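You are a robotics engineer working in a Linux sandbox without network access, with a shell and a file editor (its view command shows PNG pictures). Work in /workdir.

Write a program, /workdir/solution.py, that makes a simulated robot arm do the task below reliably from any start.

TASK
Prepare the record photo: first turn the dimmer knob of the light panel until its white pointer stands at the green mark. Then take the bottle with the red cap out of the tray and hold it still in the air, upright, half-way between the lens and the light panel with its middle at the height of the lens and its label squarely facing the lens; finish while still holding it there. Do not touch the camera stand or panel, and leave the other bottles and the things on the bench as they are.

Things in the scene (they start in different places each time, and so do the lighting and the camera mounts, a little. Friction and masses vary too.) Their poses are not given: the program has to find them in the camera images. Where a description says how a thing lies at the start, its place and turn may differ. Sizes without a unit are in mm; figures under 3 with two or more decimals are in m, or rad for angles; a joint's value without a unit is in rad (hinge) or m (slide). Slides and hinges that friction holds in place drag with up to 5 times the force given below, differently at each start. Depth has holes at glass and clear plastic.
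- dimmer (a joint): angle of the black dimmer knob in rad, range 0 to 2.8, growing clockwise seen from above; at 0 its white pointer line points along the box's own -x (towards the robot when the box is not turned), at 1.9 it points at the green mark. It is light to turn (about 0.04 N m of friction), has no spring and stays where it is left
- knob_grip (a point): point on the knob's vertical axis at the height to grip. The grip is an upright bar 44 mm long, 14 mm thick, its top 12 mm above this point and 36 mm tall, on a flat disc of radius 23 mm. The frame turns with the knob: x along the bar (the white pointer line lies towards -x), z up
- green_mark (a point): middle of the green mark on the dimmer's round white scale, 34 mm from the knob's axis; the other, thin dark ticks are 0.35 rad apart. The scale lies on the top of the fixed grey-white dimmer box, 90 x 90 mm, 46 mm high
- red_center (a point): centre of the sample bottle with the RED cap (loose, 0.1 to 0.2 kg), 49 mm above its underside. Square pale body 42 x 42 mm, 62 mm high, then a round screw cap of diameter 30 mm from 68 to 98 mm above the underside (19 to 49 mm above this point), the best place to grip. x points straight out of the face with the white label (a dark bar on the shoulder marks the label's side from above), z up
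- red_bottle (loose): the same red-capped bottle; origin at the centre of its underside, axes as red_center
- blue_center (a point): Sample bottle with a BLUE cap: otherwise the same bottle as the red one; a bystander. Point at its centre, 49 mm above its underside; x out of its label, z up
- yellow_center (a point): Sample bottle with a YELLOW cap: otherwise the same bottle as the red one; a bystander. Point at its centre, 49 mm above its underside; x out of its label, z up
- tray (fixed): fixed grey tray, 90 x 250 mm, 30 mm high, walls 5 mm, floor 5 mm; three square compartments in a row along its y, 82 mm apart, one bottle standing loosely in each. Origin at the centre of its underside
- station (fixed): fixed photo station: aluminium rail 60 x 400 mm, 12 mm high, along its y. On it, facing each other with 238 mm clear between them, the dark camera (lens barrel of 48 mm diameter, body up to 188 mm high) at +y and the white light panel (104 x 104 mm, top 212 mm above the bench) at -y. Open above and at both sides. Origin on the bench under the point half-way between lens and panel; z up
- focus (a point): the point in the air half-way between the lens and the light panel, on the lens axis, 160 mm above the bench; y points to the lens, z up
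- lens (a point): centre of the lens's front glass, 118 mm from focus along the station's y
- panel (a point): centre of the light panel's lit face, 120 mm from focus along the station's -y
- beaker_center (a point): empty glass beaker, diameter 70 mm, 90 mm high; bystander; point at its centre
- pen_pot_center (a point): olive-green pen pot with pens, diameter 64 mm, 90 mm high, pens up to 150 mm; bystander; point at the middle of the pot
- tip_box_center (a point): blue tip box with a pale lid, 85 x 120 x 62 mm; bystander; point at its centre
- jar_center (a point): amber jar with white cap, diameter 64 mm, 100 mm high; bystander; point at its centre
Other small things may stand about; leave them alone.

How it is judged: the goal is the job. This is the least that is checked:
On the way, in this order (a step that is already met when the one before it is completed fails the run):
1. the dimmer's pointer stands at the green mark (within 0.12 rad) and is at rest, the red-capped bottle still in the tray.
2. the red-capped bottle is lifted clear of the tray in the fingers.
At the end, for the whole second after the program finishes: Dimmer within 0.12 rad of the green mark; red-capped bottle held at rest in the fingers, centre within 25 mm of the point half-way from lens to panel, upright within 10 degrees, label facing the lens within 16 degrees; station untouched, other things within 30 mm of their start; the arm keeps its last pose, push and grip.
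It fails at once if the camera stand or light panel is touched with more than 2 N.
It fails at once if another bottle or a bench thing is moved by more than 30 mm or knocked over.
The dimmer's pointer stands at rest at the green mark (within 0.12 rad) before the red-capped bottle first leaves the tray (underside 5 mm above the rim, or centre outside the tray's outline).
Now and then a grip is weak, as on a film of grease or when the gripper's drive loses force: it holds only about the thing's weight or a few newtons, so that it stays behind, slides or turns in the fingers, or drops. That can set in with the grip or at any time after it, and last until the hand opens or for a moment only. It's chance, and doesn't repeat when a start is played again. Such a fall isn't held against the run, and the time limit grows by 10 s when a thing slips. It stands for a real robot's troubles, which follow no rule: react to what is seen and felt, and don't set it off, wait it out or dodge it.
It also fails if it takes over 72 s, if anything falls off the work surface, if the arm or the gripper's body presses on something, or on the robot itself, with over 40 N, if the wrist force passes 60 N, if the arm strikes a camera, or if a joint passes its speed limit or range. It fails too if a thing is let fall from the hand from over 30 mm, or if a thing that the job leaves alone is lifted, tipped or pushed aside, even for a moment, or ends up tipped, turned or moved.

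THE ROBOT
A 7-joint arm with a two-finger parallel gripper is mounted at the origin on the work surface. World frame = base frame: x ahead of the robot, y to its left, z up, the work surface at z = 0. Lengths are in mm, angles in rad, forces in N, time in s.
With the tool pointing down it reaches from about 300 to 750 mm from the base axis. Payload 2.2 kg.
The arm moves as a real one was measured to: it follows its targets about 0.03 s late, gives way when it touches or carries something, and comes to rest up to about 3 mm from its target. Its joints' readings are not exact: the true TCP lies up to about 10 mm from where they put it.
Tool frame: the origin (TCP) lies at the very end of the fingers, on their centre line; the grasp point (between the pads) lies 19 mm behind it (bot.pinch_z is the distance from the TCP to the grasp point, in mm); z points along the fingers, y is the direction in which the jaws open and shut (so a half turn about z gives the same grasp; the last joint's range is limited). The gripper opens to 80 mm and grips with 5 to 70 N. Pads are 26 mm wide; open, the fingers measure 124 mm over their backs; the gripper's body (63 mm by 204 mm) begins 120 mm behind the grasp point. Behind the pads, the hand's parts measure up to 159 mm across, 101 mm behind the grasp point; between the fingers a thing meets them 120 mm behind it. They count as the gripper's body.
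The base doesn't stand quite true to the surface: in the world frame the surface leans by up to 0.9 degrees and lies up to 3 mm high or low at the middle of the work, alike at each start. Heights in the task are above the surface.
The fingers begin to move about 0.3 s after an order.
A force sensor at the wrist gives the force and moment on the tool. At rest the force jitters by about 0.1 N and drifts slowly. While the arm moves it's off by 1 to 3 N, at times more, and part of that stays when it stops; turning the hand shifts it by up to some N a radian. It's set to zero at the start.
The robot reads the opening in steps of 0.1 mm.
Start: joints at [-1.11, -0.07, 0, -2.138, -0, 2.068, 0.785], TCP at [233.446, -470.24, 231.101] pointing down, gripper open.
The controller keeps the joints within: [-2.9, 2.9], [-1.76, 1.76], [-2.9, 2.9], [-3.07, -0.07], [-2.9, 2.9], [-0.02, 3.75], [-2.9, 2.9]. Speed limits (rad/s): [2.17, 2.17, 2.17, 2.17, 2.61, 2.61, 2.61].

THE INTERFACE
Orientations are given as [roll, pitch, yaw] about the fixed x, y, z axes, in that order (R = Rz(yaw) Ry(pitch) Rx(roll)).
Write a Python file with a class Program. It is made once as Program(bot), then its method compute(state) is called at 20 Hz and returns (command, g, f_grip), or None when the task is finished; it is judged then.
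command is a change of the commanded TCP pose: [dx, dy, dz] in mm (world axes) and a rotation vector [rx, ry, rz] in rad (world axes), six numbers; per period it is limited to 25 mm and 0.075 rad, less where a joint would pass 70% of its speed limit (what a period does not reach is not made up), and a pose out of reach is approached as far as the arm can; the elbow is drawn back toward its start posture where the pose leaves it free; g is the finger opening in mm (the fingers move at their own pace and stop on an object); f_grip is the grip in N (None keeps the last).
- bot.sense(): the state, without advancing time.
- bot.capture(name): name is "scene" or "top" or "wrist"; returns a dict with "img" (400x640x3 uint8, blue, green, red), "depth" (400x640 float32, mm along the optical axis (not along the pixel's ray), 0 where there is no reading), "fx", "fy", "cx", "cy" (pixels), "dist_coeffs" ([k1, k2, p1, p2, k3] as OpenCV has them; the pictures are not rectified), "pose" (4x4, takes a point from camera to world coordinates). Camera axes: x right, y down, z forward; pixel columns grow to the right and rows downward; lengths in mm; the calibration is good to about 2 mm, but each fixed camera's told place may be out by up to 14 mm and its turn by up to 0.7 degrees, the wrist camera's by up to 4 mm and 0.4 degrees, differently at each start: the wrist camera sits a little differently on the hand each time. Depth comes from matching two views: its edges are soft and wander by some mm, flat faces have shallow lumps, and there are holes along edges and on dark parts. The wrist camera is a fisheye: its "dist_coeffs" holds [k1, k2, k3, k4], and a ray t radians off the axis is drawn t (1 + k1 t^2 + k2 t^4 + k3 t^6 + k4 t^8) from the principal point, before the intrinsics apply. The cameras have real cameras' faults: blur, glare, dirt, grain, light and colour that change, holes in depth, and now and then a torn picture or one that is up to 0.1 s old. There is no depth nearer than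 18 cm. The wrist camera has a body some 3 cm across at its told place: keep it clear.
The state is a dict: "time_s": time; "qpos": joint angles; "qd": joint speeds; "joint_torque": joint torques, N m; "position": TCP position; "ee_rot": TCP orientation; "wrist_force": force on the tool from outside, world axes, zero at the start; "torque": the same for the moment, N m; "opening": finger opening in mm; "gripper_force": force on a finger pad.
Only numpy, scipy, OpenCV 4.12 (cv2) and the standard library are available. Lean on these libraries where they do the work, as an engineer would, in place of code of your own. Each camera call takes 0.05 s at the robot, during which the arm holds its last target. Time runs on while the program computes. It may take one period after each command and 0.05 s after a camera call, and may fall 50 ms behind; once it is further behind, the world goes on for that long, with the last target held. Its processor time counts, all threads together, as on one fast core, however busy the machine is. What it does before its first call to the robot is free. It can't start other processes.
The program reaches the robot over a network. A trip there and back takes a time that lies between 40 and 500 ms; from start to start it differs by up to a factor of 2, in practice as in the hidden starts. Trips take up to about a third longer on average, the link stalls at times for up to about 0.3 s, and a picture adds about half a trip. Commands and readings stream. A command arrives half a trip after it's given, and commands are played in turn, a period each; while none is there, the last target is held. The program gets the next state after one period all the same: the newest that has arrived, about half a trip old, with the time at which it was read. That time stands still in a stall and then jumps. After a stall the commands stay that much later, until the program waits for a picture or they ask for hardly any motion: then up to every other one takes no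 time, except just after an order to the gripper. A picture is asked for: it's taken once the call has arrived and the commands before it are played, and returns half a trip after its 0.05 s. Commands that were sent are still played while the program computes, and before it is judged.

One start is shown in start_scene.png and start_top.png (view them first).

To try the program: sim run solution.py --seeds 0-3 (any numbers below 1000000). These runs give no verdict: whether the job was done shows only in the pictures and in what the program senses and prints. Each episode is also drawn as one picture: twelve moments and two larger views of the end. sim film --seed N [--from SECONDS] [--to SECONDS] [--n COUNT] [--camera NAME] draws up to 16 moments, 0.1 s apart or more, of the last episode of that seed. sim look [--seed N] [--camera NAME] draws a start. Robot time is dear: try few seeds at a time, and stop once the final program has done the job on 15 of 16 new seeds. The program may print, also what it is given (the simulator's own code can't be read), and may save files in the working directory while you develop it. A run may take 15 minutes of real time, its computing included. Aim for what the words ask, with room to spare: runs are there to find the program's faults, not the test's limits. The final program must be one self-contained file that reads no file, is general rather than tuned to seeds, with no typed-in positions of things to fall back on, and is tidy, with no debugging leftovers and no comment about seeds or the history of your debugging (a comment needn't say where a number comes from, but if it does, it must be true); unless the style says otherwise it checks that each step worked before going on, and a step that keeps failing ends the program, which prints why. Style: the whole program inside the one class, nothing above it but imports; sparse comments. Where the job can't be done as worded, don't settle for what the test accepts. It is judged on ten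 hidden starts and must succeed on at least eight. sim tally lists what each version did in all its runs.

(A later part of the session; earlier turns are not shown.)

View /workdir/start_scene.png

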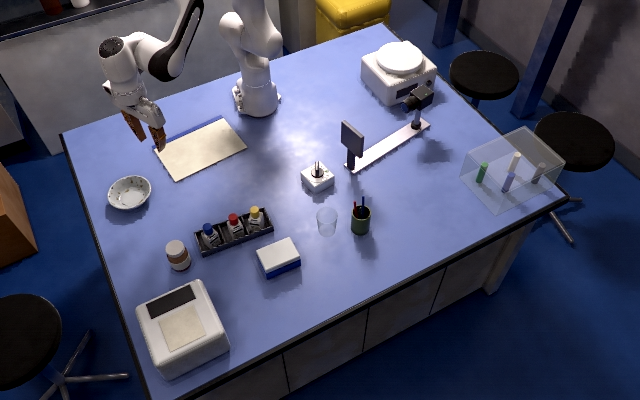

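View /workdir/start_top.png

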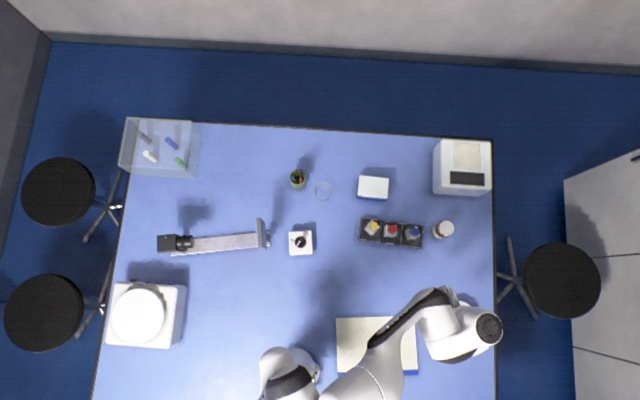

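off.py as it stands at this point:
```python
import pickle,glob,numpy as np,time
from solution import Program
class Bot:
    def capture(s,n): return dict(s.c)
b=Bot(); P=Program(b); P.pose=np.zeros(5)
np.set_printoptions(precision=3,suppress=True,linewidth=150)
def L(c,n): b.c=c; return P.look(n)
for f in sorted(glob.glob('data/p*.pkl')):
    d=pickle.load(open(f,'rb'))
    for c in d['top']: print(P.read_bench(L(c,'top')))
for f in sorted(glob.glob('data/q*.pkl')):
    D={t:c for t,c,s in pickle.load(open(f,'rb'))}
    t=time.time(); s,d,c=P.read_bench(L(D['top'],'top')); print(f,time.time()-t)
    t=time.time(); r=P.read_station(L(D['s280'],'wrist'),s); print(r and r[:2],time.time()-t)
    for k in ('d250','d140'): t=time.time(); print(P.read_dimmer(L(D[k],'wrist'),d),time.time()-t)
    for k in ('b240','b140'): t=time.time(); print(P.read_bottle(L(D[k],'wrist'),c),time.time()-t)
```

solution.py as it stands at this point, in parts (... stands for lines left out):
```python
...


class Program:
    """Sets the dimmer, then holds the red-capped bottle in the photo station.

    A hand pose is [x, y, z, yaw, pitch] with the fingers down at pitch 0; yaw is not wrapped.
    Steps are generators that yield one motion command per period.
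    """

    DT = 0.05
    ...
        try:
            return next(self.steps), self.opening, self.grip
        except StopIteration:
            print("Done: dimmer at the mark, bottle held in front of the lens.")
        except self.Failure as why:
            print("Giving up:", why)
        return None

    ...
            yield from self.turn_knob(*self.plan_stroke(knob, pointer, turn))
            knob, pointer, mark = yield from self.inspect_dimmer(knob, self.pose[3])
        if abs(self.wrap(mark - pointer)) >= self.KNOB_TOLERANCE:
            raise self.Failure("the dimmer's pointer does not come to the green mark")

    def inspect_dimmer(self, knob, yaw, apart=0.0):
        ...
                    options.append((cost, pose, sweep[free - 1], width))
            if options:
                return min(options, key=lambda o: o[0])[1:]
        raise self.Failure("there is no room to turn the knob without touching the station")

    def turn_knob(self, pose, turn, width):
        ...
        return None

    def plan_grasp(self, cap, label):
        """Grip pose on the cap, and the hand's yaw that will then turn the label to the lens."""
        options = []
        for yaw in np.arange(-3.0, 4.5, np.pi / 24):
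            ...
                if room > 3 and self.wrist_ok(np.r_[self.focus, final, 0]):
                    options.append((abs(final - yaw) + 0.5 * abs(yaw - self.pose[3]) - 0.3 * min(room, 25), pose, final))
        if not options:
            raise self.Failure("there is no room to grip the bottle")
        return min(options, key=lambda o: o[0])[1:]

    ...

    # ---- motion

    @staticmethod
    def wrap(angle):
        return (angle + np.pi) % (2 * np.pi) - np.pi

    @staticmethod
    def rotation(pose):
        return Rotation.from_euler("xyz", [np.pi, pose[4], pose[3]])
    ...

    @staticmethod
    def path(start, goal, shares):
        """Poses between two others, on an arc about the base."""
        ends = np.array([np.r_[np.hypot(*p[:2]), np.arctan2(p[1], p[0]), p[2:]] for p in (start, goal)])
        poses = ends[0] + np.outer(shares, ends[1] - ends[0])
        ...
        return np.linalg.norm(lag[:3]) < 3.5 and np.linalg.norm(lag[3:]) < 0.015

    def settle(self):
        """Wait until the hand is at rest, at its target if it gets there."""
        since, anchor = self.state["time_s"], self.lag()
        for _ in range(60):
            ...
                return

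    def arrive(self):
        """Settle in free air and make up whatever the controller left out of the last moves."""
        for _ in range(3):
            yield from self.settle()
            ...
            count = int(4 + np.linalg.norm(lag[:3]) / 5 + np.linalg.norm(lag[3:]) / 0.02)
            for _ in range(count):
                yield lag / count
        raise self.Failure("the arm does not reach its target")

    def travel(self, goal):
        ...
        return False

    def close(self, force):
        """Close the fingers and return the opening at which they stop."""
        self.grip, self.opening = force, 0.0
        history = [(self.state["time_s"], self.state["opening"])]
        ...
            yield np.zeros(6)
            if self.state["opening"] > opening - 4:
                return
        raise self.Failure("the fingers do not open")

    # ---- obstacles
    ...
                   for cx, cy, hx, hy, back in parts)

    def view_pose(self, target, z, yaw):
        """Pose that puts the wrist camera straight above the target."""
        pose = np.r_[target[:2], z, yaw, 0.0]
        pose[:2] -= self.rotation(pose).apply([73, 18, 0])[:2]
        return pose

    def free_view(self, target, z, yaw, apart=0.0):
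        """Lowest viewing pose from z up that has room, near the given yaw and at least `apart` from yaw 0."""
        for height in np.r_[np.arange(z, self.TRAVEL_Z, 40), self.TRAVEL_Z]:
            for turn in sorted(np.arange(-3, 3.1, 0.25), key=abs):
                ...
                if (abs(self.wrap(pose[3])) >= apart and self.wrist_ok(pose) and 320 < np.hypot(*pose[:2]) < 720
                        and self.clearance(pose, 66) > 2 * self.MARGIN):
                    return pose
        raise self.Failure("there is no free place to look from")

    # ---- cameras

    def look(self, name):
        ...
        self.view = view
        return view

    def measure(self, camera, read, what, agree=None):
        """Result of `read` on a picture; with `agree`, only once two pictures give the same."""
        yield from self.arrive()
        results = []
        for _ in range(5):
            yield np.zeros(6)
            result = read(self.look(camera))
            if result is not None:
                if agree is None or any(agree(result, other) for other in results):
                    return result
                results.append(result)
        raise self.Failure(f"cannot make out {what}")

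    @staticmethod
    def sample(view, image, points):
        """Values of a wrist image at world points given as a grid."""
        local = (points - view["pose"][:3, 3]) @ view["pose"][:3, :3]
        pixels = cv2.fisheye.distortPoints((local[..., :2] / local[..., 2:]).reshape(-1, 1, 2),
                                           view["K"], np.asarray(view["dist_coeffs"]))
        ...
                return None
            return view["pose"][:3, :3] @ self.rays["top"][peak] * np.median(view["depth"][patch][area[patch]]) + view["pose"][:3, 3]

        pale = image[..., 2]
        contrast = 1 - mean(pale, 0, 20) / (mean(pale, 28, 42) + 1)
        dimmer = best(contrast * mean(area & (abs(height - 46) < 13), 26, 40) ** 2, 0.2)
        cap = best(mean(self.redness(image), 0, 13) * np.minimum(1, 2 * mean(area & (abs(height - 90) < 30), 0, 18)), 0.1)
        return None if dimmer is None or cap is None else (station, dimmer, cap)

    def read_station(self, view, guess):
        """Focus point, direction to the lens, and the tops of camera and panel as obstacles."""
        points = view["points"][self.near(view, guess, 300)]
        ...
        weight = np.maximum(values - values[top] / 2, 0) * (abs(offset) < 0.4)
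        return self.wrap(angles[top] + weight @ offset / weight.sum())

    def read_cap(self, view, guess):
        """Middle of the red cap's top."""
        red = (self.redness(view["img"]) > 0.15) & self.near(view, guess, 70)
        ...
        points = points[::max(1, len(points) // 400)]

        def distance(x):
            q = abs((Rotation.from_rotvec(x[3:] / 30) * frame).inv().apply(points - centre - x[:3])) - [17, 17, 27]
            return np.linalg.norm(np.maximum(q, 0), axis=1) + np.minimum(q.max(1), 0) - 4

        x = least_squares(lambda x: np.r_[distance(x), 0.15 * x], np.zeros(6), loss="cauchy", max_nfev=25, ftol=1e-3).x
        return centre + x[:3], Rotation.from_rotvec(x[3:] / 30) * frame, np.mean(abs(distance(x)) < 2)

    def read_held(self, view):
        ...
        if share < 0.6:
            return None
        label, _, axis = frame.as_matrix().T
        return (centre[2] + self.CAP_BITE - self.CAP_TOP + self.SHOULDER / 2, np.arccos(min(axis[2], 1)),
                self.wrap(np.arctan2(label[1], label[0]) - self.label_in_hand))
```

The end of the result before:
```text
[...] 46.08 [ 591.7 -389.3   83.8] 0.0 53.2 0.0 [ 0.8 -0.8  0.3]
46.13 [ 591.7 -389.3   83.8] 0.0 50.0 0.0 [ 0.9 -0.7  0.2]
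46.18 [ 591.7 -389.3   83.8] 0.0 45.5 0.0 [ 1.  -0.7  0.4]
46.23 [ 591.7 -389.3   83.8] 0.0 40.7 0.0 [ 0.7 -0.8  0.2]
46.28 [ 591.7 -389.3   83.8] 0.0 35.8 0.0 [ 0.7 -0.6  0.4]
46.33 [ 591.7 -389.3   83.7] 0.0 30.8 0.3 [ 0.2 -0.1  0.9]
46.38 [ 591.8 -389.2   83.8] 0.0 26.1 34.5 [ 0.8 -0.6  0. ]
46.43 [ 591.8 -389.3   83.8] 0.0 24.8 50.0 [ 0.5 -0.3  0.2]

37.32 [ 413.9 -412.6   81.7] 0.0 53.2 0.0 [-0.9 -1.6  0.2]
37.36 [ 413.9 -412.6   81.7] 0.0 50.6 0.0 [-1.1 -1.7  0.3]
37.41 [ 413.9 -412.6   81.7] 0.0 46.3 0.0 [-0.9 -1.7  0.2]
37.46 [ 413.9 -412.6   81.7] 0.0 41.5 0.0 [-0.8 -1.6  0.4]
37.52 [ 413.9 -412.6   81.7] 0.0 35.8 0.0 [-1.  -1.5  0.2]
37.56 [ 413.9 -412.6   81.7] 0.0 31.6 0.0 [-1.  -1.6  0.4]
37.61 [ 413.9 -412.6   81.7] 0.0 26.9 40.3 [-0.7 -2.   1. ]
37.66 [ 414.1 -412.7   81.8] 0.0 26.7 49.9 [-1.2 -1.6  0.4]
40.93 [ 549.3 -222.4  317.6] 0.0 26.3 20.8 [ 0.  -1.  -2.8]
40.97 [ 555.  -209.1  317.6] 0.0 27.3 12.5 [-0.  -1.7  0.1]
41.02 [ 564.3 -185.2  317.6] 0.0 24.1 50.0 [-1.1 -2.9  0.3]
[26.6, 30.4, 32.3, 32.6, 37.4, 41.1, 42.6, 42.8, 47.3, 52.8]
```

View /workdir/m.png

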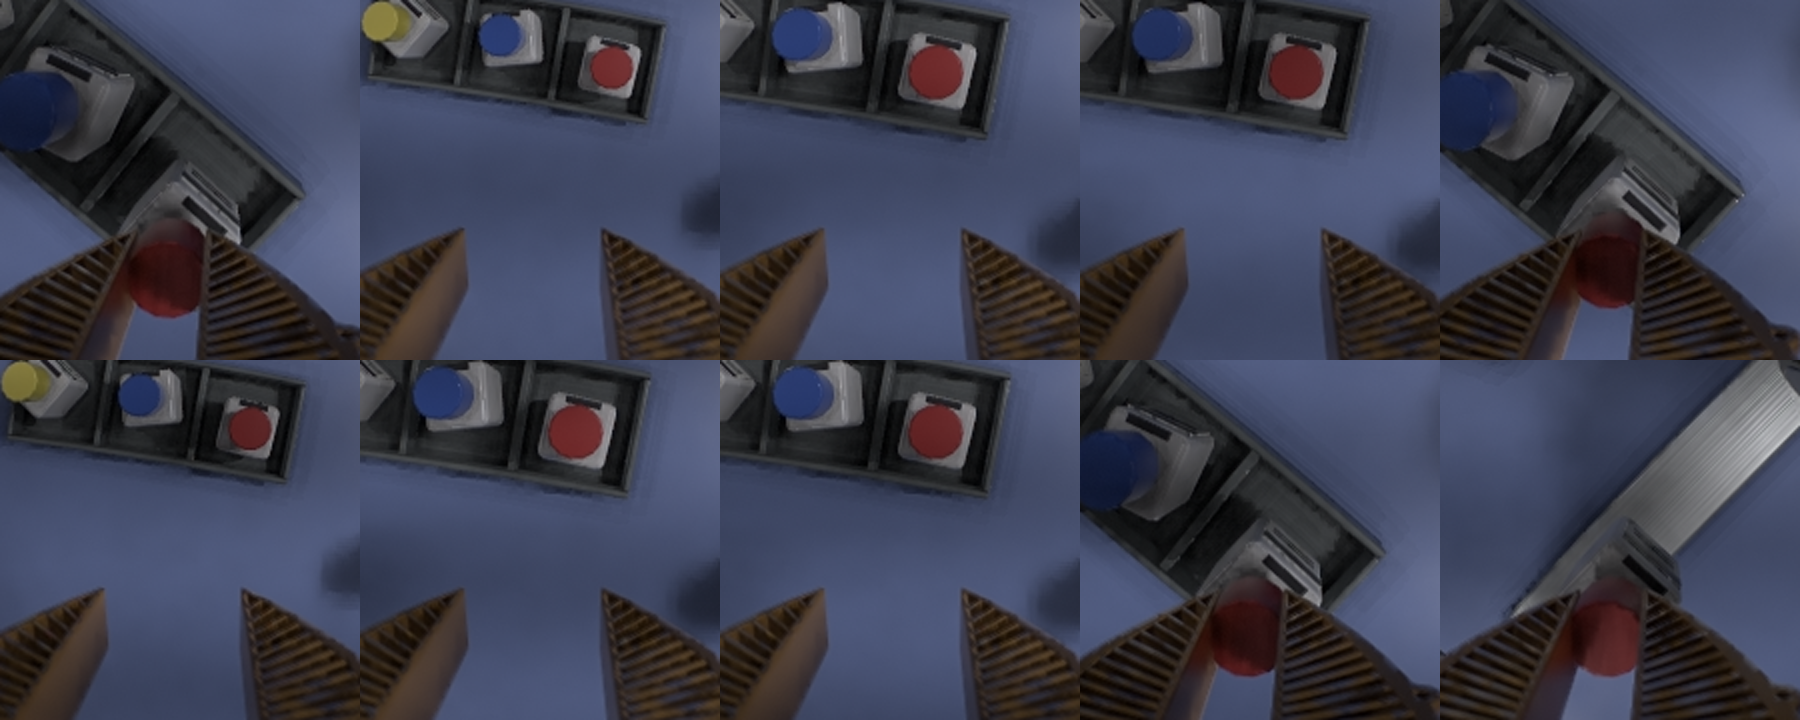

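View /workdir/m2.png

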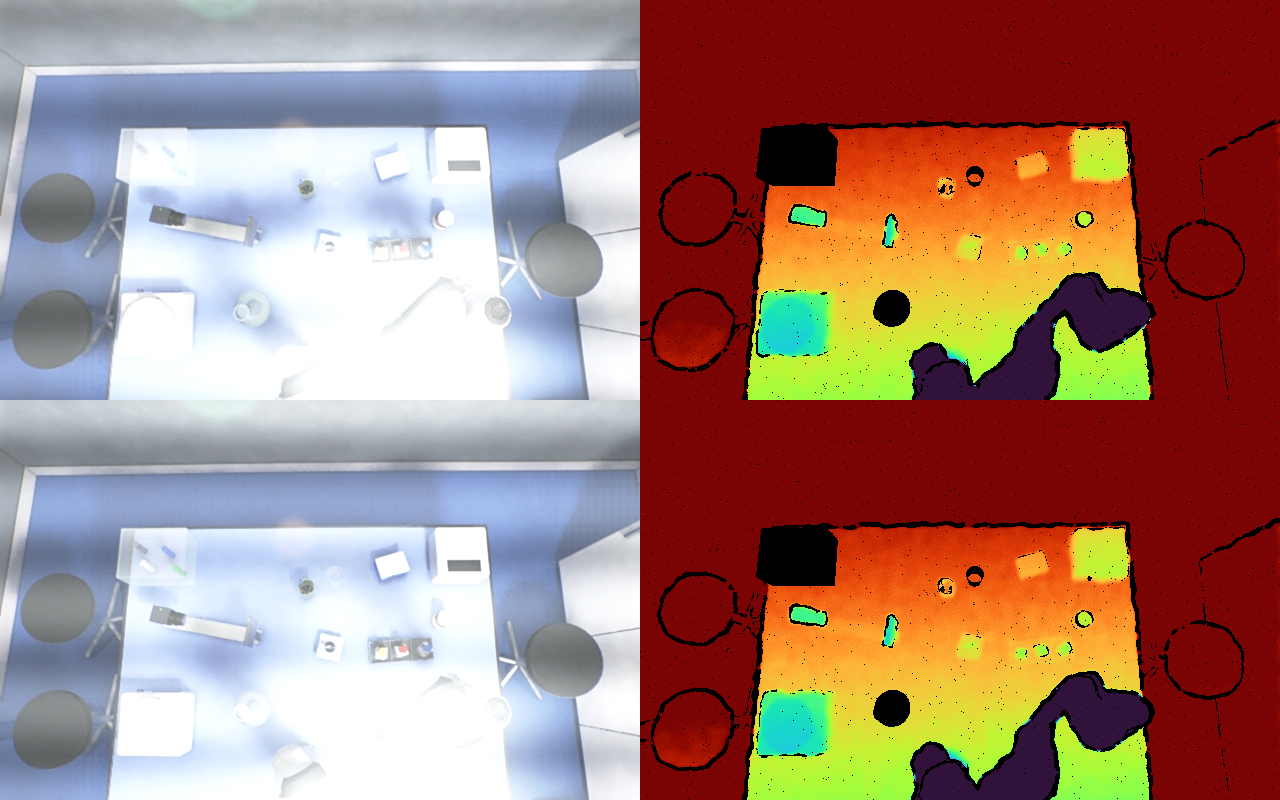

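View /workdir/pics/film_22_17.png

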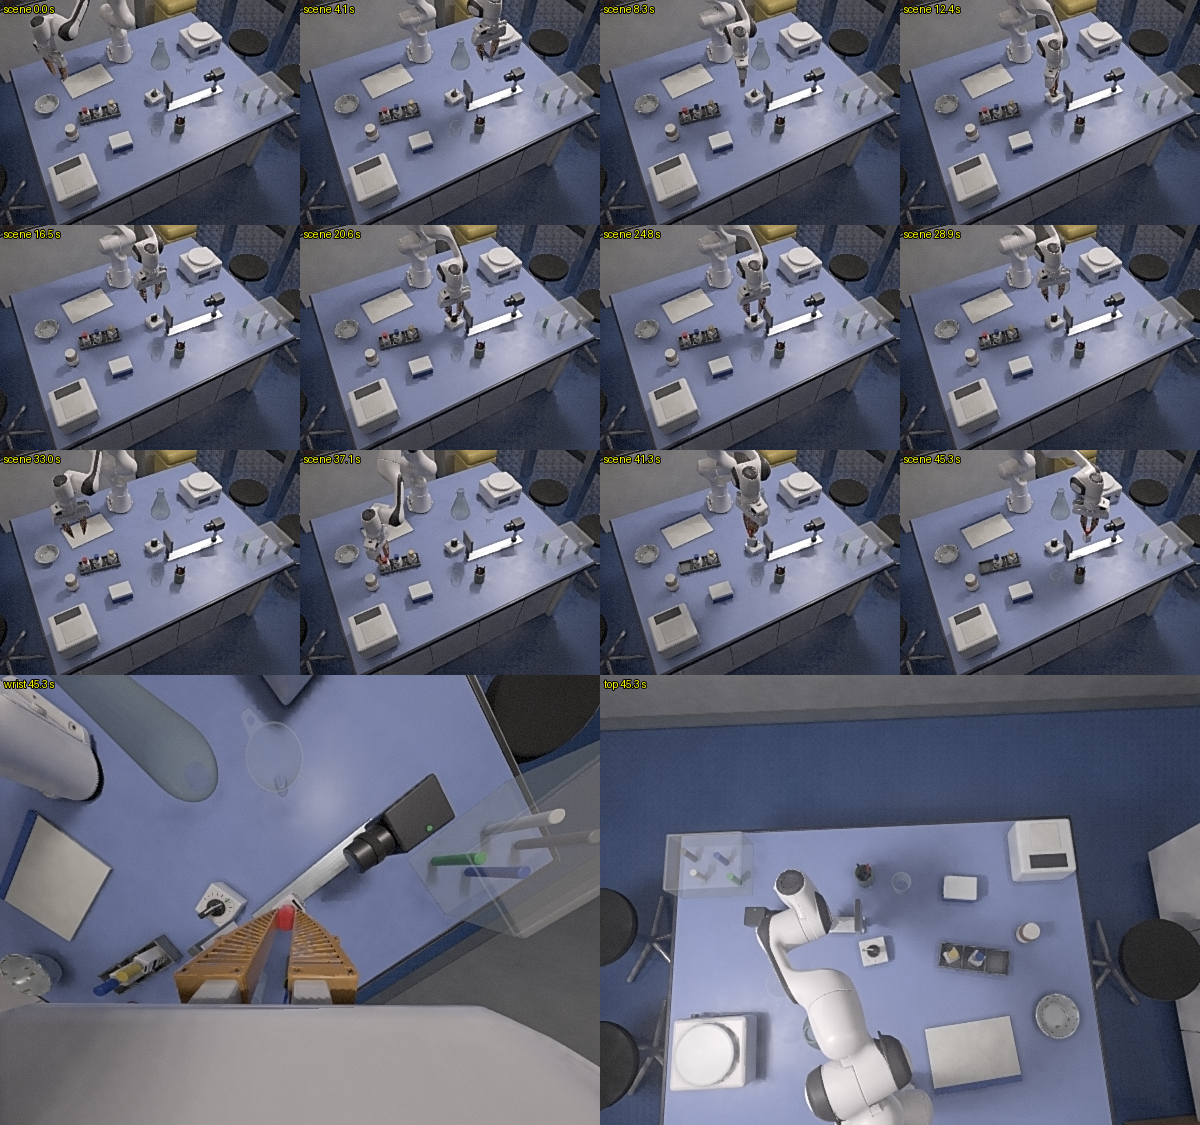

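```bash
cd /workdir; cp solution.py v2s.py; cat > head.py <<'E'
from itertools import product, takewhile

import cv2
import numpy as np
from scipy import ndimage
from scipy.optimize import least_squares
from scipy.spatial import cKDTree
from scipy.spatial.transform import Rotation


class Program:
    """Sets the dimmer, then holds the red-capped bottle in the photo station.

    A hand pose is [x, y, z, yaw, pitch], with the fingers down at pitch 0; yaw is not wrapped.
    Steps are generators that yield one motion command per period. Lengths in mm, angles in rad.
    """

    DT = 0.05
    TRAVEL_Z = 265.0
    MARGIN = 10.0
    WRIST_RANGE = 2.5
    CAMERA = (73.0, 18.0)  # place of the wrist camera across the hand
    BAR_RISE, DISC_RISE = 42.0, 8.0  # tops of the knob's bar and disc above the scale
    KNOB_TOLERANCE = 0.05
    CAP_TOP, CAP_MIDDLE, SHOULDER, CENTRE = 98.0, 83.0, 62.0, 49.0  # above the bottle's underside
    HANG = 70.0  # from the TCP down to the underside of a well gripped bottle
    BOTTLE_GRIP, BOTTLE_OPENING = 50.0, 54.0

    class Failure(Exception):
        pass

    def __init__(self, bot):
        self.bot = bot
        self.opening, self.grip = 60.0, self.BOTTLE_GRIP
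        self.rays = {}
        self.camera_error = np.zeros(3)
        self.stand, self.things, self.places = (np.empty((0, 3)) for _ in range(3))
        self.slide, self.firm_at, self.dropped = 0.0, 0.0, False
        self.steps = self.job()

    def compute(self, state):
        self.state = state
        if state["gripper_force"] > 0.7 * self.grip:
            self.firm_at = state["time_s"]
        try:
            return next(self.steps), self.opening, self.grip
        except StopIteration:
            print("Done: dimmer at the mark, bottle held in front of the lens.")
        except self.Failure as why:
            print("Giving up:", why)
        return None

    def job(self):
        self.pose = np.r_[self.state["position"], self.state["ee_rot"][2], 0.0]
        station, knob, cap = yield from self.measure("top", self.read_bench, "the things on the bench")
        self.glass = self.read_glass(self.view)
        yield from self.survey_station(station)
        knob = yield from self.set_dimmer(knob, calibrate=True)
        moved = True
        for _ in range(6):
            if moved:
                cap = yield from self.find_cap(cap)
            cap, axis, label = yield from self.inspect_bottle(cap)
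            if label is None:
                yield from self.stand_up(cap, axis)
            else:
                goal = yield from self.pick(cap, label)
                if goal is not None and (yield from self.present(goal)):
                    return
                yield from self.put_down()
            moved = self.dropped or label is None or np.hypot(*(self.pose[:2] - cap[:2])) > 20
            cap = np.r_[self.pose[:2], cap[2]]
            if self.dropped and np.hypot(*(cap - knob)[:2]) < 250:
                knob = yield from self.set_dimmer(knob)
            self.dropped = False
        raise self.Failure("the bottle keeps slipping from the fingers")

    def survey_station(self, guess):
        yield from self.move(self.view_pose(guess, self.TRAVEL_Z + 15, 0.0))
        self.focus, self.lens_yaw, self.stand = yield from self.measure(
            "wrist", lambda view: self.read_station(view, guess), "the station")
        self.map_around(self.focus)

    # ---- dimmer

    def set_dimmer(self, guess, calibrate=False):
        knob, pointer, mark = yield from self.inspect_dimmer(guess, self.view_pose(guess, self.TRAVEL_Z, 0.0))
        self.map_around(knob)
        self.forget([knob], 40)
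        if calibrate:
            yaw = self.plan_stroke(knob, pointer, self.wrap(mark - pointer))[0][3]
            far, first = knob, self.rotation(self.pose)
            knob, pointer, mark = yield from self.inspect_dimmer(far, self.free_view(far, far[2] + 95, yaw, apart=1.0))
            knob = self.calibrate(far, first, knob, self.rotation(self.pose))
        for _ in range(6):
            turn = self.wrap(mark - pointer)
            if abs(turn) < self.KNOB_TOLERANCE:
                return knob
            yield from self.turn_knob(*self.plan_stroke(knob, pointer, turn))
            knob, pointer, mark = yield from self.inspect_dimmer(knob, self.free_view(knob, knob[2] + 95, self.pose[3]))
        raise self.Failure("the dimmer's pointer does not come to the green mark")

    def calibrate(self, before, first, after, second):
        """A fixed point's apparent shift between two hand yaws gives the wrist camera's mounting error."""
        error = np.r_[np.linalg.solve((first.as_matrix() - second.as_matrix())[:2, :2], (before - after)[:2]), 0.0]
        if np.linalg.norm(error) > 9:
            return after
        self.camera_error = error
        self.focus, self.stand, self.things = (p - first.apply(error) for p in (self.focus, self.stand, self.things))
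        return after - second.apply(error)

    def inspect_dimmer(self, guess, pose):
        yield from self.travel(pose)
        return (yield from self.measure("wrist", lambda view: self.read_dimmer(view, guess), "the dimmer",
                                        lambda a, b: abs(self.wrap(a[1] - a[2] - b[1] + b[2])) < 0.03))

    def plan_stroke(self, knob, pointer, turn):
        """Grip pose, turn and gripped width for the longest stroke that keeps the hand clear of everything.

        Near the panel the bar may have to be taken by its ends, or with the hand leaning away.
        """
        sweep = np.linspace(0, turn, 16)
        grips = sorted(product(range(-4, 5), (0, -0.22, 0.22)), key=lambda g: (
            abs(pointer + g[0] * np.pi / 2 - self.pose[3]) + 4 * (g[0] % 2) + 25 * abs(g[1])))
        for margin, bite in ((self.MARGIN, 22), (0.6 * self.MARGIN, 13)):
            best, longest = None, 3
            for quarter, pitch in grips:
                width = 44 if quarter % 2 else 14
                pose = np.r_[knob[:2], knob[2] + self.BAR_RISE - bite, pointer + quarter * np.pi / 2, pitch]
                free = len(list(takewhile(lambda p: self.reachable(p) and self.clearance(p, width + 22) >= margin,
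                                          pose + np.outer(sweep, [0, 0, 0, 1, 0]))))
                if free > longest:
                    best, longest = (pose, sweep[free - 1], width), free
                if free == len(sweep):
                    break
            if best:
                return best
        raise self.Failure("there is no room to turn the knob without touching the station")

    def turn_knob(self, pose, turn, width):
        self.opening = width + 22
        yield from self.travel(self.raised(pose, 40))
        if (yield from self.descend(pose)):
            if abs((yield from self.close(35)) - width) < 6:
                yield from self.move(pose + [0, 0, 0, turn, 0], spin=0.9)
                yield from self.settle()
            yield from self.release(width + 22)
            yield from self.move(self.raised(self.pose, 40))

    # ---- bottle

    def find_cap(self, guess):
        """Look for the red cap from above, at the guess and then around it, and map its surroundings."""
        self.opening = self.BOTTLE_OPENING
        radius, bearing = np.hypot(*guess[:2]), np.arctan2(guess[1], guess[0])
        for out, round_ in ((0, 0), (-200, 0), (0, 0.45), (0, -0.45)):
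            spot = np.clip(radius + out, 400, 720) * np.array([np.cos(bearing + round_), np.sin(bearing + round_)])
            for _ in range(2):
                yield from self.travel(self.view_pose(spot, self.TRAVEL_Z, 0.0))
                yield from self.arrive()
                red = self.red_points(self.look("wrist"), spot, 350)
                if red is None:
                    red = self.red_points(self.look("wrist"), spot, 350)
                if red is None:
                    break
                cap = np.median(red, 0).astype(float)
                if not 300 < np.hypot(*cap[:2]) < 780:
                    raise self.Failure("the red-capped bottle is out of reach")
                if np.hypot(*(cap[:2] - spot)) < 60:
                    self.map_around(cap)
                    return cap
                spot = cap[:2]
        raise self.Failure("cannot find the red-capped bottle")

    def inspect_bottle(self, guess):
        """Middle of the cap, the bottle's axis, and the label's direction (None unless it stands upright)."""
        def agree(a, b):
            if (a[2] is None) != (b[2] is None):
                return False
            return a[1] @ b[1] > 0.99 and (a[2] is None or abs(self.wrap(a[2] - b[2])) < 0.1)

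        yield from self.travel(self.free_view(guess, max(guess[2] + 80, 160), self.pose[3]))
        return (yield from self.measure("wrist", lambda view: self.read_bottle(view, guess), "the bottle", agree))

    def pick(self, cap, label):
        """Grip the cap and raise it a little; returns the pose that presents the bottle, or None if the grip is bad."""
        self.forget([cap], 36)
        pose, final_yaw = self.plan_grasp(cap, label)
        self.source = pose[:3] - [0, 0, self.HANG]
        self.label_in_hand, self.slide = pose[3] - label, 0.0
        yield from self.travel(self.raised(pose, 45))
        if (yield from self.descend(pose)) and abs((yield from self.close(self.BOTTLE_GRIP)) - 28) < 6:
            yield from self.move(self.raised(pose, 15))
            held = yield from self.in_hand()
            if held and held[0] < 6 and held[1] < 0.13 and not self.grip_weak():
                return np.r_[self.focus + [0, 0, self.HANG - self.CENTRE], final_yaw, 0]
        return None

    def plan_grasp(self, cap, label):
        """Grip pose on the cap, and the hand's yaw that will then turn the label to the lens."""
        options = []
        for yaw in np.arange(-3.0, 4.5, np.pi / 24):
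            pose = np.r_[cap[:2], cap[2] - self.CAP_MIDDLE + self.HANG, yaw, 0]
            room = self.clearance(pose, self.BOTTLE_OPENING) if self.reachable(pose) else 0
            for final in yaw + self.wrap(self.lens_yaw - label) + np.array([-2, 0, 2]) * np.pi:
                if room > 3 and self.reachable(np.r_[self.focus, final, 0]):
                    options.append((abs(final - yaw) + 0.5 * abs(yaw - self.pose[3]) - 0.3 * min(room, 25), pose, final))
        if not options:
            raise self.Failure("there is no room to grip the bottle")
        return min(options, key=lambda option: option[0])[1:]

    def gripping(self):
        return self.opening == 0 and self.state["opening"] > 15

    def grip_weak(self):
        return not self.gripping() or self.state["time_s"] - self.firm_at > 0.25

    def in_hand(self):
        """How far the bottle has slid, tilted and turned in the fingers; None if it is not seen there."""
        yield from self.settle()
        for _ in range(3):
            if not self.gripping():
                break
            held = self.read_held(self.look("wrist"))
            if held:
                self.slide = held[0]
                return held
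            yield np.zeros(6)
        return None

    def present(self, goal):
        """Take the bottle to the focus; True once it is seen to sit still and square there."""
        if not (yield from self.travel(goal, girth=32, stop=self.grip_weak)):
            return False
        yield from self.arrive()
        before = self.slide
        for attempt in range(4):
            held = yield from self.in_hand()
            if held is None or held[0] > 16 or held[1] > 0.13:
                break
            slide, _, turn = held
            aim = goal + [0, 0, slide, turn, 0]
            if abs(aim[2] - self.pose[2]) > 5 or abs(aim[3] - self.pose[3]) > 0.08:
                if not self.reachable(aim, extra=0.25):
                    break
                yield from self.move(aim)
            elif abs(slide - before) < 1.5 and self.gripping() and (attempt or not self.grip_weak()):
                return True
            else:
                yield from np.zeros((4, 6))
            before = slide
        return False

    def put_down(self):
        """Stand a badly held bottle on the nearest free place, then withdraw the open hand."""
        if self.gripping():
            places = sorted([self.source, *self.places], key=lambda p: np.hypot(*(p - self.pose[:3])[:2]))
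            for place in places:
                rest = np.r_[place + [0, 0, self.HANG], self.pose[3], 0]
                if place is self.source or self.reachable(rest) and self.clearance(rest, 66) > 2 * self.MARGIN:
                    break
            if np.linalg.norm((rest - self.pose)[:3]) > 30:
                yield from self.travel(self.raised(rest, 25), girth=32, stop=lambda: not self.gripping())
                yield from self.in_hand()
            if self.gripping():
                yield from self.move(self.raised(rest, max(self.slide, 0)), speed=80)
                yield from self.settle()
        self.dropped = self.opening == 0 and not self.gripping()
        yield from self.release(self.BOTTLE_OPENING)
        yield from self.move(self.raised(self.pose, max(self.source[2] + self.HANG + 60 - self.pose[2], 0)))

    def stand_up(self, cap, axis):
        """Take a fallen bottle by the cap with the hand leaning one way, and stand it down leaning the other."""
        self.forget([cap], 22)
        self.forget(cap - np.outer(np.arange(30, 80, 10), axis), 32)
        self.things = np.vstack([self.things, self.glass])
        grip, rest = self.plan_righting(cap, axis)
        self.opening, self.slide = 46.0, 0.0
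        yield from self.travel(self.raised(grip, 45))
        if (yield from self.descend(grip)) and abs((yield from self.close(self.BOTTLE_GRIP)) - 28) < 6:
            if (yield from self.travel(self.raised(rest, 20), girth=90, stop=lambda: not self.gripping())):
                yield from self.descend(rest, speed=40, limit=5, back_off=False)
            self.dropped = not self.gripping()
        yield from self.release(self.BOTTLE_OPENING)
        yield from self.move(self.raised(self.pose, 50))

    def plan_righting(self, cap, axis):
        """Hand poses for gripping the fallen bottle and for standing it on a free place."""
        def holding(point, yaw, pitch):
            pose = np.r_[point, yaw, pitch]
            pose[:3] += self.rotation(pose).apply([0, 0, 8])
            return pose

        def fits(pose, room):
            return self.reachable(pose) and self.reachable(self.raised(pose, 170)) and self.clearance(pose, 50) > room

        fallen, heading = np.arccos(axis[2]), np.arctan2(axis[1], axis[0])
        places = sorted(self.places, key=lambda p: np.hypot(*(p - cap)[:2]))[:40]
        for lean, half_turns in product(fallen / 2 + np.array([0, -0.17, 0.17, -0.35]), (0, -1, 1, 2, -2)):
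            sign = -1 if half_turns % 2 else 1
            grip = holding(cap, heading + half_turns * np.pi, sign * lean)
            if not fits(grip, 3):
                continue
            for place, turn in product(places, sorted(np.arange(-3, 3.1, 0.5), key=abs)):
                rest = holding(place + [0, 0, self.CAP_MIDDLE], grip[3] + turn, sign * (lean - fallen))
                if fits(rest, 2 * self.MARGIN):
                    return grip, rest
        raise self.Failure("the bottle has fallen where the hand cannot stand it up")

    # ---- motion

    @staticmethod
    def wrap(angle):
        return (angle + np.pi) % (2 * np.pi) - np.pi

    @staticmethod
    def raised(pose, height):
        return pose + [0, 0, height, 0, 0]

    @staticmethod
    def rotation(pose):
        return Rotation.from_euler("xyz", [np.pi, pose[4], pose[3]])

    def reachable(self, pose, extra=0.0):
        """Rough test of the last joint's range and, for a leaning hand, of the distance from shoulder to wrist."""
        ahead = -np.array([np.sin(pose[4]) * np.cos(pose[3]), np.sin(pose[4]) * np.sin(pose[3]), np.cos(pose[4])])
        flange = pose[:3] - 312 * ahead
        if abs(np.arctan2(flange[1], flange[0]) - pose[3] + np.pi / 4) > self.WRIST_RANGE + extra - 0.3 * abs(pose[4]):
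            return False
        outward = np.r_[flange[:2], 0] - (flange[:2] @ ahead[:2]) * ahead
        wrist = flange - 88 * outward / np.linalg.norm(outward)
        return pose[4] == 0 or np.hypot(*wrist[:2]) > 220 and 300 < np.linalg.norm(wrist - [0, 0, 333]) < 690

    @staticmethod
    def path(start, goal, shares):
        """Poses between two others, on an arc about the base."""
        ends = np.array([np.r_[np.hypot(*p[:2]), np.arctan2(p[1], p[0]), p[2:]] for p in (start, goal)])
        poses = ends[0] + np.outer(shares, ends[1] - ends[0])
        poses[:, :2] = poses[:, :1] * np.c_[np.cos(poses[:, 1]), np.sin(poses[:, 1])]
        return poses

    def move(self, goal, speed=450.0, spin=1.4, stop=None):
        """Smooth move; brakes and returns False once `stop` says so."""
        start, accel = self.pose, 1200 if self.gripping() else 1800
        length = np.linalg.norm(np.diff(self.path(start, goal, np.linspace(0, 1, 9))[:, :3], axis=0), axis=1).sum()
        swing = np.arctan2(goal[1], goal[0]) - np.arctan2(start[1], start[0])
        turn, tip = goal[3:] - start[3:]
        lean = max(abs(start[4]), abs(goal[4]))
        angle = max(np.hypot(turn, 2 * tip) * (1 + lean), abs(swing - turn) / 1.15, abs(swing) * 1.15)
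        duration = max(1.5 * length / speed, np.sqrt(6 * length / accel), 1.5 * angle / spin, np.sqrt(angle), self.DT)
        t, rate, stopped = 0.0, 1.0, False
        while t < 1:
            stopped = stopped or bool(stop and stop())
            rate -= stopped * accel * self.DT / speed
            if rate <= 0:
                break
            t = min(t + rate * self.DT / duration, 1)
            pose = goal if t == 1 else self.path(start, goal, [t * t * (3 - 2 * t)])[0]
            command = np.r_[pose[:3] - self.pose[:3], (self.rotation(pose) * self.rotation(self.pose).inv()).as_rotvec()]
            self.pose = pose
            yield command
        return not stopped

    def travel(self, goal, girth=0, stop=None):
        """Go up, across and down to a pose, as high as the obstacles need; `girth` is the radius of a carried thing."""
        hang = self.CAP_MIDDLE + max(self.slide, 0) if girth else 0
        ceiling = max(self.TRAVEL_Z, self.stand[:, 2].max() + 15 + hang)
        lowest = max(goal[2], self.pose[2], 110 + hang if girth else 0)
        if np.hypot(*(goal - self.pose)[:2]) > (250 if girth else 180):
            lowest = ceiling
        width = max(self.opening, self.state["opening"])
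        for z in np.r_[np.arange(lowest, ceiling, 30), ceiling]:
            start, end = (np.r_[p[:2], z, p[3:]] for p in (self.pose, goal))
            if z == ceiling or all(self.clearance(p, width, girth, hang) >= self.MARGIN
                                   for p in self.path(start, end, np.linspace(0, 1, 16))):
                break
        route = [start, end, goal]
        if z > 290 and np.hypot(*start[:2]) > 715:
            route[:1] = self.raised(start, 220 - z), start * np.r_[[690 / np.hypot(*start[:2])] * 2, 1, 1, 1]
        for pose in route:
            if np.abs(pose - self.pose).max() > 0.01 and not (yield from self.move(pose, stop=stop)):
                return False
        return True

    def lag(self):
        turn = self.rotation(self.pose) * Rotation.from_euler("xyz", self.state["ee_rot"]).inv()
        return np.r_[self.pose[:3] - self.state["position"], turn.as_rotvec()]

    def on_target(self):
        lag = self.lag()
        return np.linalg.norm(lag[:3]) < 3.5 and np.linalg.norm(lag[3:]) < 0.015

    def settle(self):
        """Wait until the hand is at rest, at its target if it gets there."""
        since, anchor = self.state["time_s"], self.lag()
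        for _ in range(60):
            yield np.zeros(6)
            if np.linalg.norm((self.lag() - anchor) * [1, 1, 1, 150, 150, 150]) > 0.7:
                since, anchor = self.state["time_s"], self.lag()
            if self.state["time_s"] - since > (0.08 if self.on_target() else 0.8):
                return

    def arrive(self):
        """Settle in free air and make up whatever the controller left out of the last moves."""
        for _ in range(4):
            yield from self.settle()
            if self.on_target():
                return
            lag = self.lag()
            count = int(4 + np.linalg.norm(lag[:3]) / 5 + np.linalg.norm(lag[3:]) / 0.02)
            yield from np.tile(lag / count, (count, 1))
        raise self.Failure("the arm does not reach its target")

    def descend(self, goal, speed=80, limit=9, back_off=True):
        """Slow last approach; returns False if the hand meets something."""
        yield from self.arrive()
        if self.opening:
            yield from self.release(self.opening)
        start, force = self.pose, self.state["wrist_force"]

        def blocked():
            return np.linalg.norm(self.state["wrist_force"] - force) > limit

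        if (yield from self.move(goal, speed=speed, stop=blocked)):
            yield from self.settle()
            if not blocked():
                return True
        if back_off:
            yield from self.move(start)
        return False

    def close(self, force):
        """Close the fingers and return the opening at which they stop."""
        self.grip, self.opening = force, 0.0
        history = [(self.state["time_s"], self.state["opening"])]
        for _ in range(60):
            yield np.zeros(6)
            now, opening = self.state["time_s"], self.state["opening"]
            earlier = [o for t, o in history if t < now - 0.14]
            history.append((now, opening))
            if earlier and opening < history[0][1] - 3 and abs(earlier[-1] - opening) < 0.3:
                break
        return opening

    def release(self, opening):
        self.opening = opening
        for _ in range(60):
            if abs(self.state["opening"] - opening) < 4:
                return
            yield np.zeros(6)
        raise self.Failure("the fingers do not open")

    # ---- obstacles

    def map_around(self, target):
        """From the last wrist picture, renew the tops of things and the free places on the bench near the target."""
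        view, reach = self.view, 240
        points, depth = view["points"], view["depth"]
        near = self.near(view, target, reach)
        w = self.bench_plane(points[near])
        height = points[..., 2] - points[..., :2] @ w[:2] - w[2]
        kernel = np.ones((3, 3), np.uint8)
        smooth = cv2.dilate(depth, kernel) - cv2.erode(np.where(depth > 0, depth, 1e4).astype(np.float32), kernel) < 25
        points = points[near & smooth & (height > 8) & (points[..., 2] < self.pose[2] - 25)]
        cells = np.round((points[:, :2] - target[:2] + reach) / 4).astype(int)
        tops, count = np.zeros((2, reach // 2 + 1, reach // 2 + 1))
        np.maximum.at(tops, tuple(cells.T), points[:, 2])
        np.add.at(count, tuple(cells.T), 1)
        self.forget([target], reach)
        self.things = np.vstack([self.things, np.c_[np.argwhere(count > 1) * 4 + target[:2] - reach, tops[count > 1]]])

        span = np.arange(-reach, reach + 1, 6)
        bench = self.grid(target, 0, span, span)
        bench[..., 2] = bench[..., :2] @ w[:2] + w[2]
        flat = ndimage.median_filter(self.sample(view, (abs(height) < 5).astype(np.float32), bench), 3) > 0.5
        places = bench[::5, ::5][ndimage.distance_transform_edt(np.pad(flat, 1))[1:-1:5, 1:-1:5] * 6 > 60]
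        places = places[abs(np.hypot(*places.T[:2]) - 520) < 130]
        self.places = np.vstack([self.places[np.hypot(*(self.places - target).T[:2]) > reach], places])

    def forget(self, points, radius):
        """Drop the obstacles within a radius of the given points in plan view."""
        self.things = self.things[cKDTree(np.array(points)[:, :2]).query(self.things[:, :2])[0] > radius]

    def clearance(self, pose, opening, girth=0, hang=0):
        """Least distance from the hand, and from what hangs in it, to the obstacles, each taken as a column."""
        points = np.vstack([self.stand, self.things]) - pose[:3]
        away = np.hypot(points[:, 0], points[:, 1])
        room = np.hypot(np.maximum(away - girth, 0), np.maximum(-hang - points[:, 2], 0)).min() if girth else 40.0
        points = points[(points[:, 2] > -40) & (away < 150 + 300 * abs(pose[4]))]
        if len(points) == 0:
            return room
        if pose[4]:
            points = np.vstack([points[points[:, 2] > drop - 40] - [0, 0, drop] for drop in (0, 35, 70, 105, 140)])
        x, y, z = self.rotation(pose).inv().apply(points).T
        half = opening / 2
        # centre x and y, half sizes in x and y, start behind the TCP: finger tips, fingers, mounts, body, camera, wrist
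        parts = ((0, 0, 13, half + 8, 0), (0, 0, 13, half + 14, 25), (0, 0, 14, half + 22, 55), (0, 0, 20, half + 40, 112),
                 (0, 0, 32, 102, 139), (*self.CAMERA, 20, 20, 167), (0, 0, 70, 70, 200))
        gaps = (np.maximum([abs(x - cx) - hx, abs(y - cy) - hy, z + back], 0) for cx, cy, hx, hy, back in parts)
        return min(room, *(np.linalg.norm(gap, axis=0).min() for gap in gaps))

    def view_pose(self, target, z, yaw):
        """Pose that puts the wrist camera straight above the target."""
        pose = np.r_[target[:2], z, yaw, 0.0]
        pose[:2] -= self.rotation(pose).apply([*self.CAMERA, 0])[:2]
        return pose

    def free_view(self, target, z, yaw, apart=0.0):
        """Lowest viewing pose from z up that has room, near the given yaw and at least `apart` from yaw 0."""
        for height in np.r_[np.arange(z, self.TRAVEL_Z, 40), self.TRAVEL_Z]:
            for turn in sorted(np.arange(-3, 3.1, 0.25), key=abs):
                pose = self.view_pose(target, height, yaw + turn)
                if (abs(self.wrap(pose[3])) >= apart and self.reachable(pose) and 330 < np.hypot(*pose[:2]) < 710
                        and self.clearance(pose, 66) > 2 * self.MARGIN):
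                    return pose
        raise self.Failure("there is no free place to look from")

E
python3 - <<'E'
s=open('v2s.py').read()
t=s[s.index("    # ---- cameras"):]
def cut(t,a,b,new):
    i=t.index(a); j=t.index(b) if b else len(t)
    return t[:i]+new+t[j:]
t=cut(t,"    def measure(","    @staticmethod\n    def sample",'''    def measure(self, camera, read, what, agree=None):
        """Result of `read` on a picture; with `agree`, only once two pictures give the same."""
        results, base = [], self.pose
        for shift in ((0, 0, 0), (11, -8, 25), (-11, 8, 50)):
            if camera == "wrist" and any(shift):
                yield from self.move(base + [*shift, 0, 0])
            yield from self.arrive()
            for _ in range(3):
                result = read(self.look(camera))
                if result is not None:
                    if agree is None or any(agree(result, other) for other in results):
                        return result
                    results.append(result)
                yield np.zeros(6)
        raise self.Failure(f"cannot make out {what}")

''')
t=cut(t,"        pale = image[..., 2]\n        contrast","    def read_station",'''        # Shape decides and colour only helps, as this camera can be dazzled.
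        level = np.clip(np.nan_to_num(height, nan=46), 0, 110)
        knob = np.clip((mean(level, 0, 16) - mean(level, 26, 40)) / 12, 0, 1)
        dark = np.clip(1 - mean(image[..., 2], 0, 20) / (mean(image[..., 2], 28, 42) + 1), 0, 1)
        dimmer = best(mean(area & (abs(height - 46) < 11), 26, 40) ** 2 * (knob + dark), 0.2)
        caps = np.minimum(2 * mean(area & (abs(height - 92) < 22), 0, 14), 1) * mean(level < 70, 28, 40) ** 2
        cap = best(caps * (0.05 + np.maximum(mean(self.redness(image), 0, 13), 0)), 0.015)
        return None if dimmer is None or cap is None else (station, dimmer, cap)

    def read_glass(self, view):
        """Columns where wide holes in the top camera's depth betray glassware, tallest in the widest."""
        holes = ndimage.binary_fill_holes(ndimage.binary_opening(view["depth"] == 0))
        holes = cv2.morphologyEx(holes.astype(np.uint8), cv2.MORPH_OPEN, cv2.getStructuringElement(cv2.MORPH_ELLIPSE, (15, 15)))
        inside = cv2.distanceTransform(holes, cv2.DIST_L2, 3)[::2, ::2]
        rays, origin = self.rays["top"][::2, ::2][inside > 0] @ view["pose"][:3, :3].T, view["pose"][:3, 3]
        points = origin + rays * (50 - origin[2]) / rays[:, 2:]
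        points[:, 2] = np.where(inside[inside > 0] > 11, 235, 110)
        return points[np.hypot(*points.T[:2]) < 900]

''')
t=cut(t,"    def read_cap(","    @staticmethod\n    def fit_body",'''    def red_points(self, view, guess, radius):
        """Points of the reddest thing of the cap's size near the guess."""
        redness = self.redness(view["img"])
        red = (redness > 0.15) & self.near(view, guess, radius) & (view["points"][..., 2] < 190)
        groups = self.clusters(np.c_[view["points"][red], redness[red]], 4, 50)
        sizes = [cv2.minAreaRect(g[:, :2].astype(np.float32))[1] for g in groups]
        groups = [g for g, size in zip(groups, sizes) if min(size) > 17 and max(size) < 52]
        return max(groups, key=lambda g: np.median(g[:, 3]) * len(g) ** 0.25)[:, :3] if groups else None

    def read_bottle(self, view, guess):
        """Middle of the cap, axis and label direction of the bottle, seen from straight above."""
        red = self.red_points(view, guess, 70)
        if red is None:
            return None
        around = view["points"][self.near(view, guess, 200)]
        bench = self.bench_plane(around) @ np.r_[guess[:2], 1]
        top = np.median(red, 0).astype(float)
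        inner = red[np.hypot(*(red - top).T[:2]) < 11]
        slope = np.linalg.lstsq(np.c_[inner[:, :2] - top[:2], np.ones(len(inner))], inner[:, 2], rcond=None)[0]
        if top[2] - bench < 88 or np.hypot(*slope[:2]) > 0.22:
            return self.read_fallen(view, red, bench)

        span = np.arange(-24, 24.1, 0.5)
        points = self.grid(np.r_[top[:2], np.median(inner[:, 2])], 0, span, span)
        redness = self.sample(view, self.redness(view["img"]), points)
        disc = ndimage.binary_fill_holes(redness > 0.5 * np.percentile(redness, 85))
        if not 500 < disc.sum() / 4 < 1100:
            return None
        base = points[disc].mean(0) - [0, 0, self.CAP_TOP]
        label = self.read_label(view, base + [0, 0, self.SHOULDER])
        return None if label is None else (base + [0, 0, self.CAP_MIDDLE], np.array([0, 0, 1.0]), label)

    def read_label(self, view, shoulder):
        """Direction of that side of the square shoulder which bears the dark bar."""
        pale = np.log(view["img"][..., 1].astype(np.float32) + 20)
        level = np.nan_to_num(1 - np.minimum(abs(view["points"][..., 2] - shoulder[2]) / 20, 1), nan=0.3)
        cue = pale + level.astype(np.float32)
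        angles = np.radians(np.arange(0, 360, 1.5))
        edge = np.array([self.sample(view, cue, self.grid(shoulder, a, [18.5, 19.5, 22.5, 23.5], np.r_[-16:-9, 10:17])).mean(1)
                         for a in angles])
        sides = angles[(edge @ [1, 1, -1, -1]).reshape(4, -1).sum(0).argmax()] + np.arange(4) * np.pi / 2
        strips = [self.sample(view, pale, self.grid(shoulder, a, [17.5, 18.5, 19.5], np.r_[-16:-12, -9:-4, 5:10, 13:17])).mean(0)
                  for a in sides]
        dark = np.array([(s[:4].mean() + s[-4:].mean()) / 2 - s[4:-4].mean() for s in strips])
        return self.wrap(sides[dark.argmax()]) if dark.max() - np.sort(dark)[-2] > 0.15 else None

    def read_fallen(self, view, red, bench):
        """Middle of the cap and axis of a bottle that lies or leans."""
        cap = np.r_[cv2.minAreaRect(red[:, :2].astype(np.float32))[0], np.median(red[:, 2]) - 13]
        points = view["points"][self.near(view, cap, 100) & (self.redness(view["img"]) < 0.1)]
        points = points[points[:, 2] > bench + 15]
        stem = self.CAP_MIDDLE - self.SHOULDER / 2
        frames = [Rotation.from_euler("yz", a) for a in product(np.arange(0.3, 1.9, 0.16), np.arange(0, 2 * np.pi, 0.17))]
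        sparse = points[::4] - cap
        frame = max(frames, key=lambda f: (abs(self.body_distance(sparse @ f.as_matrix() + [0, 0, stem])) < 3.5).sum())
        centre = cap - frame.apply([0, 0, stem])
        points = points[self.body_distance(frame.inv().apply(points - centre)) < 7]
        if len(points) < 300:
            return None
        centre, frame, share = self.fit_body(points, centre, frame)
        axis = (cap - centre) / stem
        if share < 0.6 or abs(np.linalg.norm(axis) - 1) > 0.2:
            return None
        axis += 2 * frame.apply([0, 0, 1])
        return cap, axis / np.linalg.norm(axis), None

    @staticmethod
    def body_distance(local):
        """Signed distance to the bottle's body, a box with rounded edges, from points in its own frame."""
        q = abs(local) - [17, 17, 27]
        return np.linalg.norm(np.maximum(q, 0), axis=1) + np.minimum(q.max(1), 0) - 4

''')
t=t.replace("    @staticmethod\n    def fit_body(points,","    def fit_body(self, points,")
t=cut(t,"            q = abs((Rotation","\n        x = least_squares","            return self.body_distance((Rotation.from_rotvec(x[3:] / 30) * frame).inv().apply(points - centre - x[:3]))\n")
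t=t.replace("centre[2] + self.CAP_BITE - self.CAP_TOP + self.SHOULDER / 2","centre[2] + self.SHOULDER / 2 - self.HANG")
open('solution.py','w').write(open('head.py').read()+t)
E
rm head.py
cat > off.py <<'E'
import pickle,glob,numpy as np,time,sys
from solution import Program
class Bot:
    def capture(s,n): return dict(s.c)
np.set_printoptions(precision=2,suppress=True,linewidth=170)
for f in sorted(glob.glob('data/r*.pkl')):
    b=Bot(); P=Program(b)
    shots,_=pickle.load(open(f,'rb'))
    def L(s): b.c=s[2]; P.pose=s[3]; return P.look(s[1])
    t=time.time(); v=L(shots[0]); s,d,c=P.read_bench(v); g=P.read_glass(v); t=time.time()-t
    W=[x for x in shots if x[1]=='wrist']
    P.focus,P.lens_yaw,P.stand=P.read_station(L(W[0]),s); t1=time.time();P.map_around(P.focus);t1=time.time()-t1
    k,p,m=P.read_dimmer(L(W[1]),d); P.map_around(k); P.forget([k],40)
    t2=time.time(); st=P.plan_stroke(k,p,P.wrap(m-p));t2=time.time()-t2
    B=[x for x in W if x[3][2]==265 and x[3][3]==0 and x[0]>15][0]; i=[x is B for x in W].index(True)
    red=P.red_points(L(B),c,350); cap=np.median(red,0); P.map_around(cap)
    r=P.read_bottle(L(W[i+1]),cap)
    print(f,(d-k)[:2].round(),(c-cap)[:2].round(),len(g),len(P.things),len(P.places),st[0][2:],round(st[1]/P.wrap(m-p),2),st[2],r[0],round(r[2],2),np.array([t,t1,t2]))
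E
python3 off.py
```

```text
data/r27050.pkl [-16. -10.] [-10.  -0.] 577 3076 46 [71.34 -0.04  0.  ] 1.0 14 [ 524.45 -406.66   95.6 ] 0.08 [0.48 0.02 0.01]
data/r28446.pkl [-15.   8.] [-9. 11.] 501 2824 20 [70.76 -0.15  0.22] 1.0 14 [ 579.42 -210.95   92.22] -1.13 [0.47 0.02 0.01]
data/r28707.pkl [-27.   9.] [-17.  20.] 531 2505 51 [73.39  0.73 -0.22] 1.0 44 [ 413.92 -412.77   95.19] -0.1 [0.47 0.01 0.02]
data/r28833.pkl [-4.  5.] [ 4. 12.] 59 2970 35 [72.79  2.26  0.  ] 1.0 14 [ 544.85 -341.19   94.66] -2.78 [0.47 0.01 0.01]
data/r29129.pkl [-12.   5.] [-2.  8.] 502 2983 5 [69.21  2.2   0.  ] 1.0 14 [ 573.68 -333.52   92.98] 1.91 [0.46 0.01 0.01]
data/r29197.pkl [-12.  13.] [-3. 22.] 72 3657 42 [73.17  1.97  0.  ] 1.0 14 [ 592.85 -389.47   97.5 ] -0.24 [0.46 0.01 0.01]
data/r29628.pkl [-13.   2.] [-12.   9.] 397 2670 64 [66.11  1.75  0.  ] 1.0 14 [ 426.59 -366.93   89.33] 0.31 [0.45 0.01 0.01]
data/r30047.pkl [-18.   4.] [-10.  13.] 533 2868 34 [65.29  0.25  0.  ] 1.0 44 [ 652.24 -236.2    91.69] 0.63 [0.45 0.02 0.01]
data/r31131.pkl [ 4. 14.] [12. 21.] 310 2763 14 [72.2  2.2  0. ] 1.0 14 [ 613.24 -313.97   96.83] -0.18 [0.5  0.01 0.01]
data/r31566.pkl [-6. 15.] [ 0. 19.] 363 3039 24 [67.19 -0.64  0.  ] 1.0 14 [ 598.24 -296.25   93.81] 0.13 [0.52 0.02 0.01]
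data/r31644.pkl [-11.  -5.] [-4. -1.] 374 3606 37 [73.37  1.89  0.  ] 1.0 14 [ 590.18 -393.79   97.62] -0.34 [0.56 0.01 0.01]
data/r32145.pkl [-8. -0.] [-6. 16.] 87 2860 29 [71.94  2.48  0.  ] 1.0 14 [ 634.79 -277.68   97.11] 0.26 [0.53 0.01 0.01]
```

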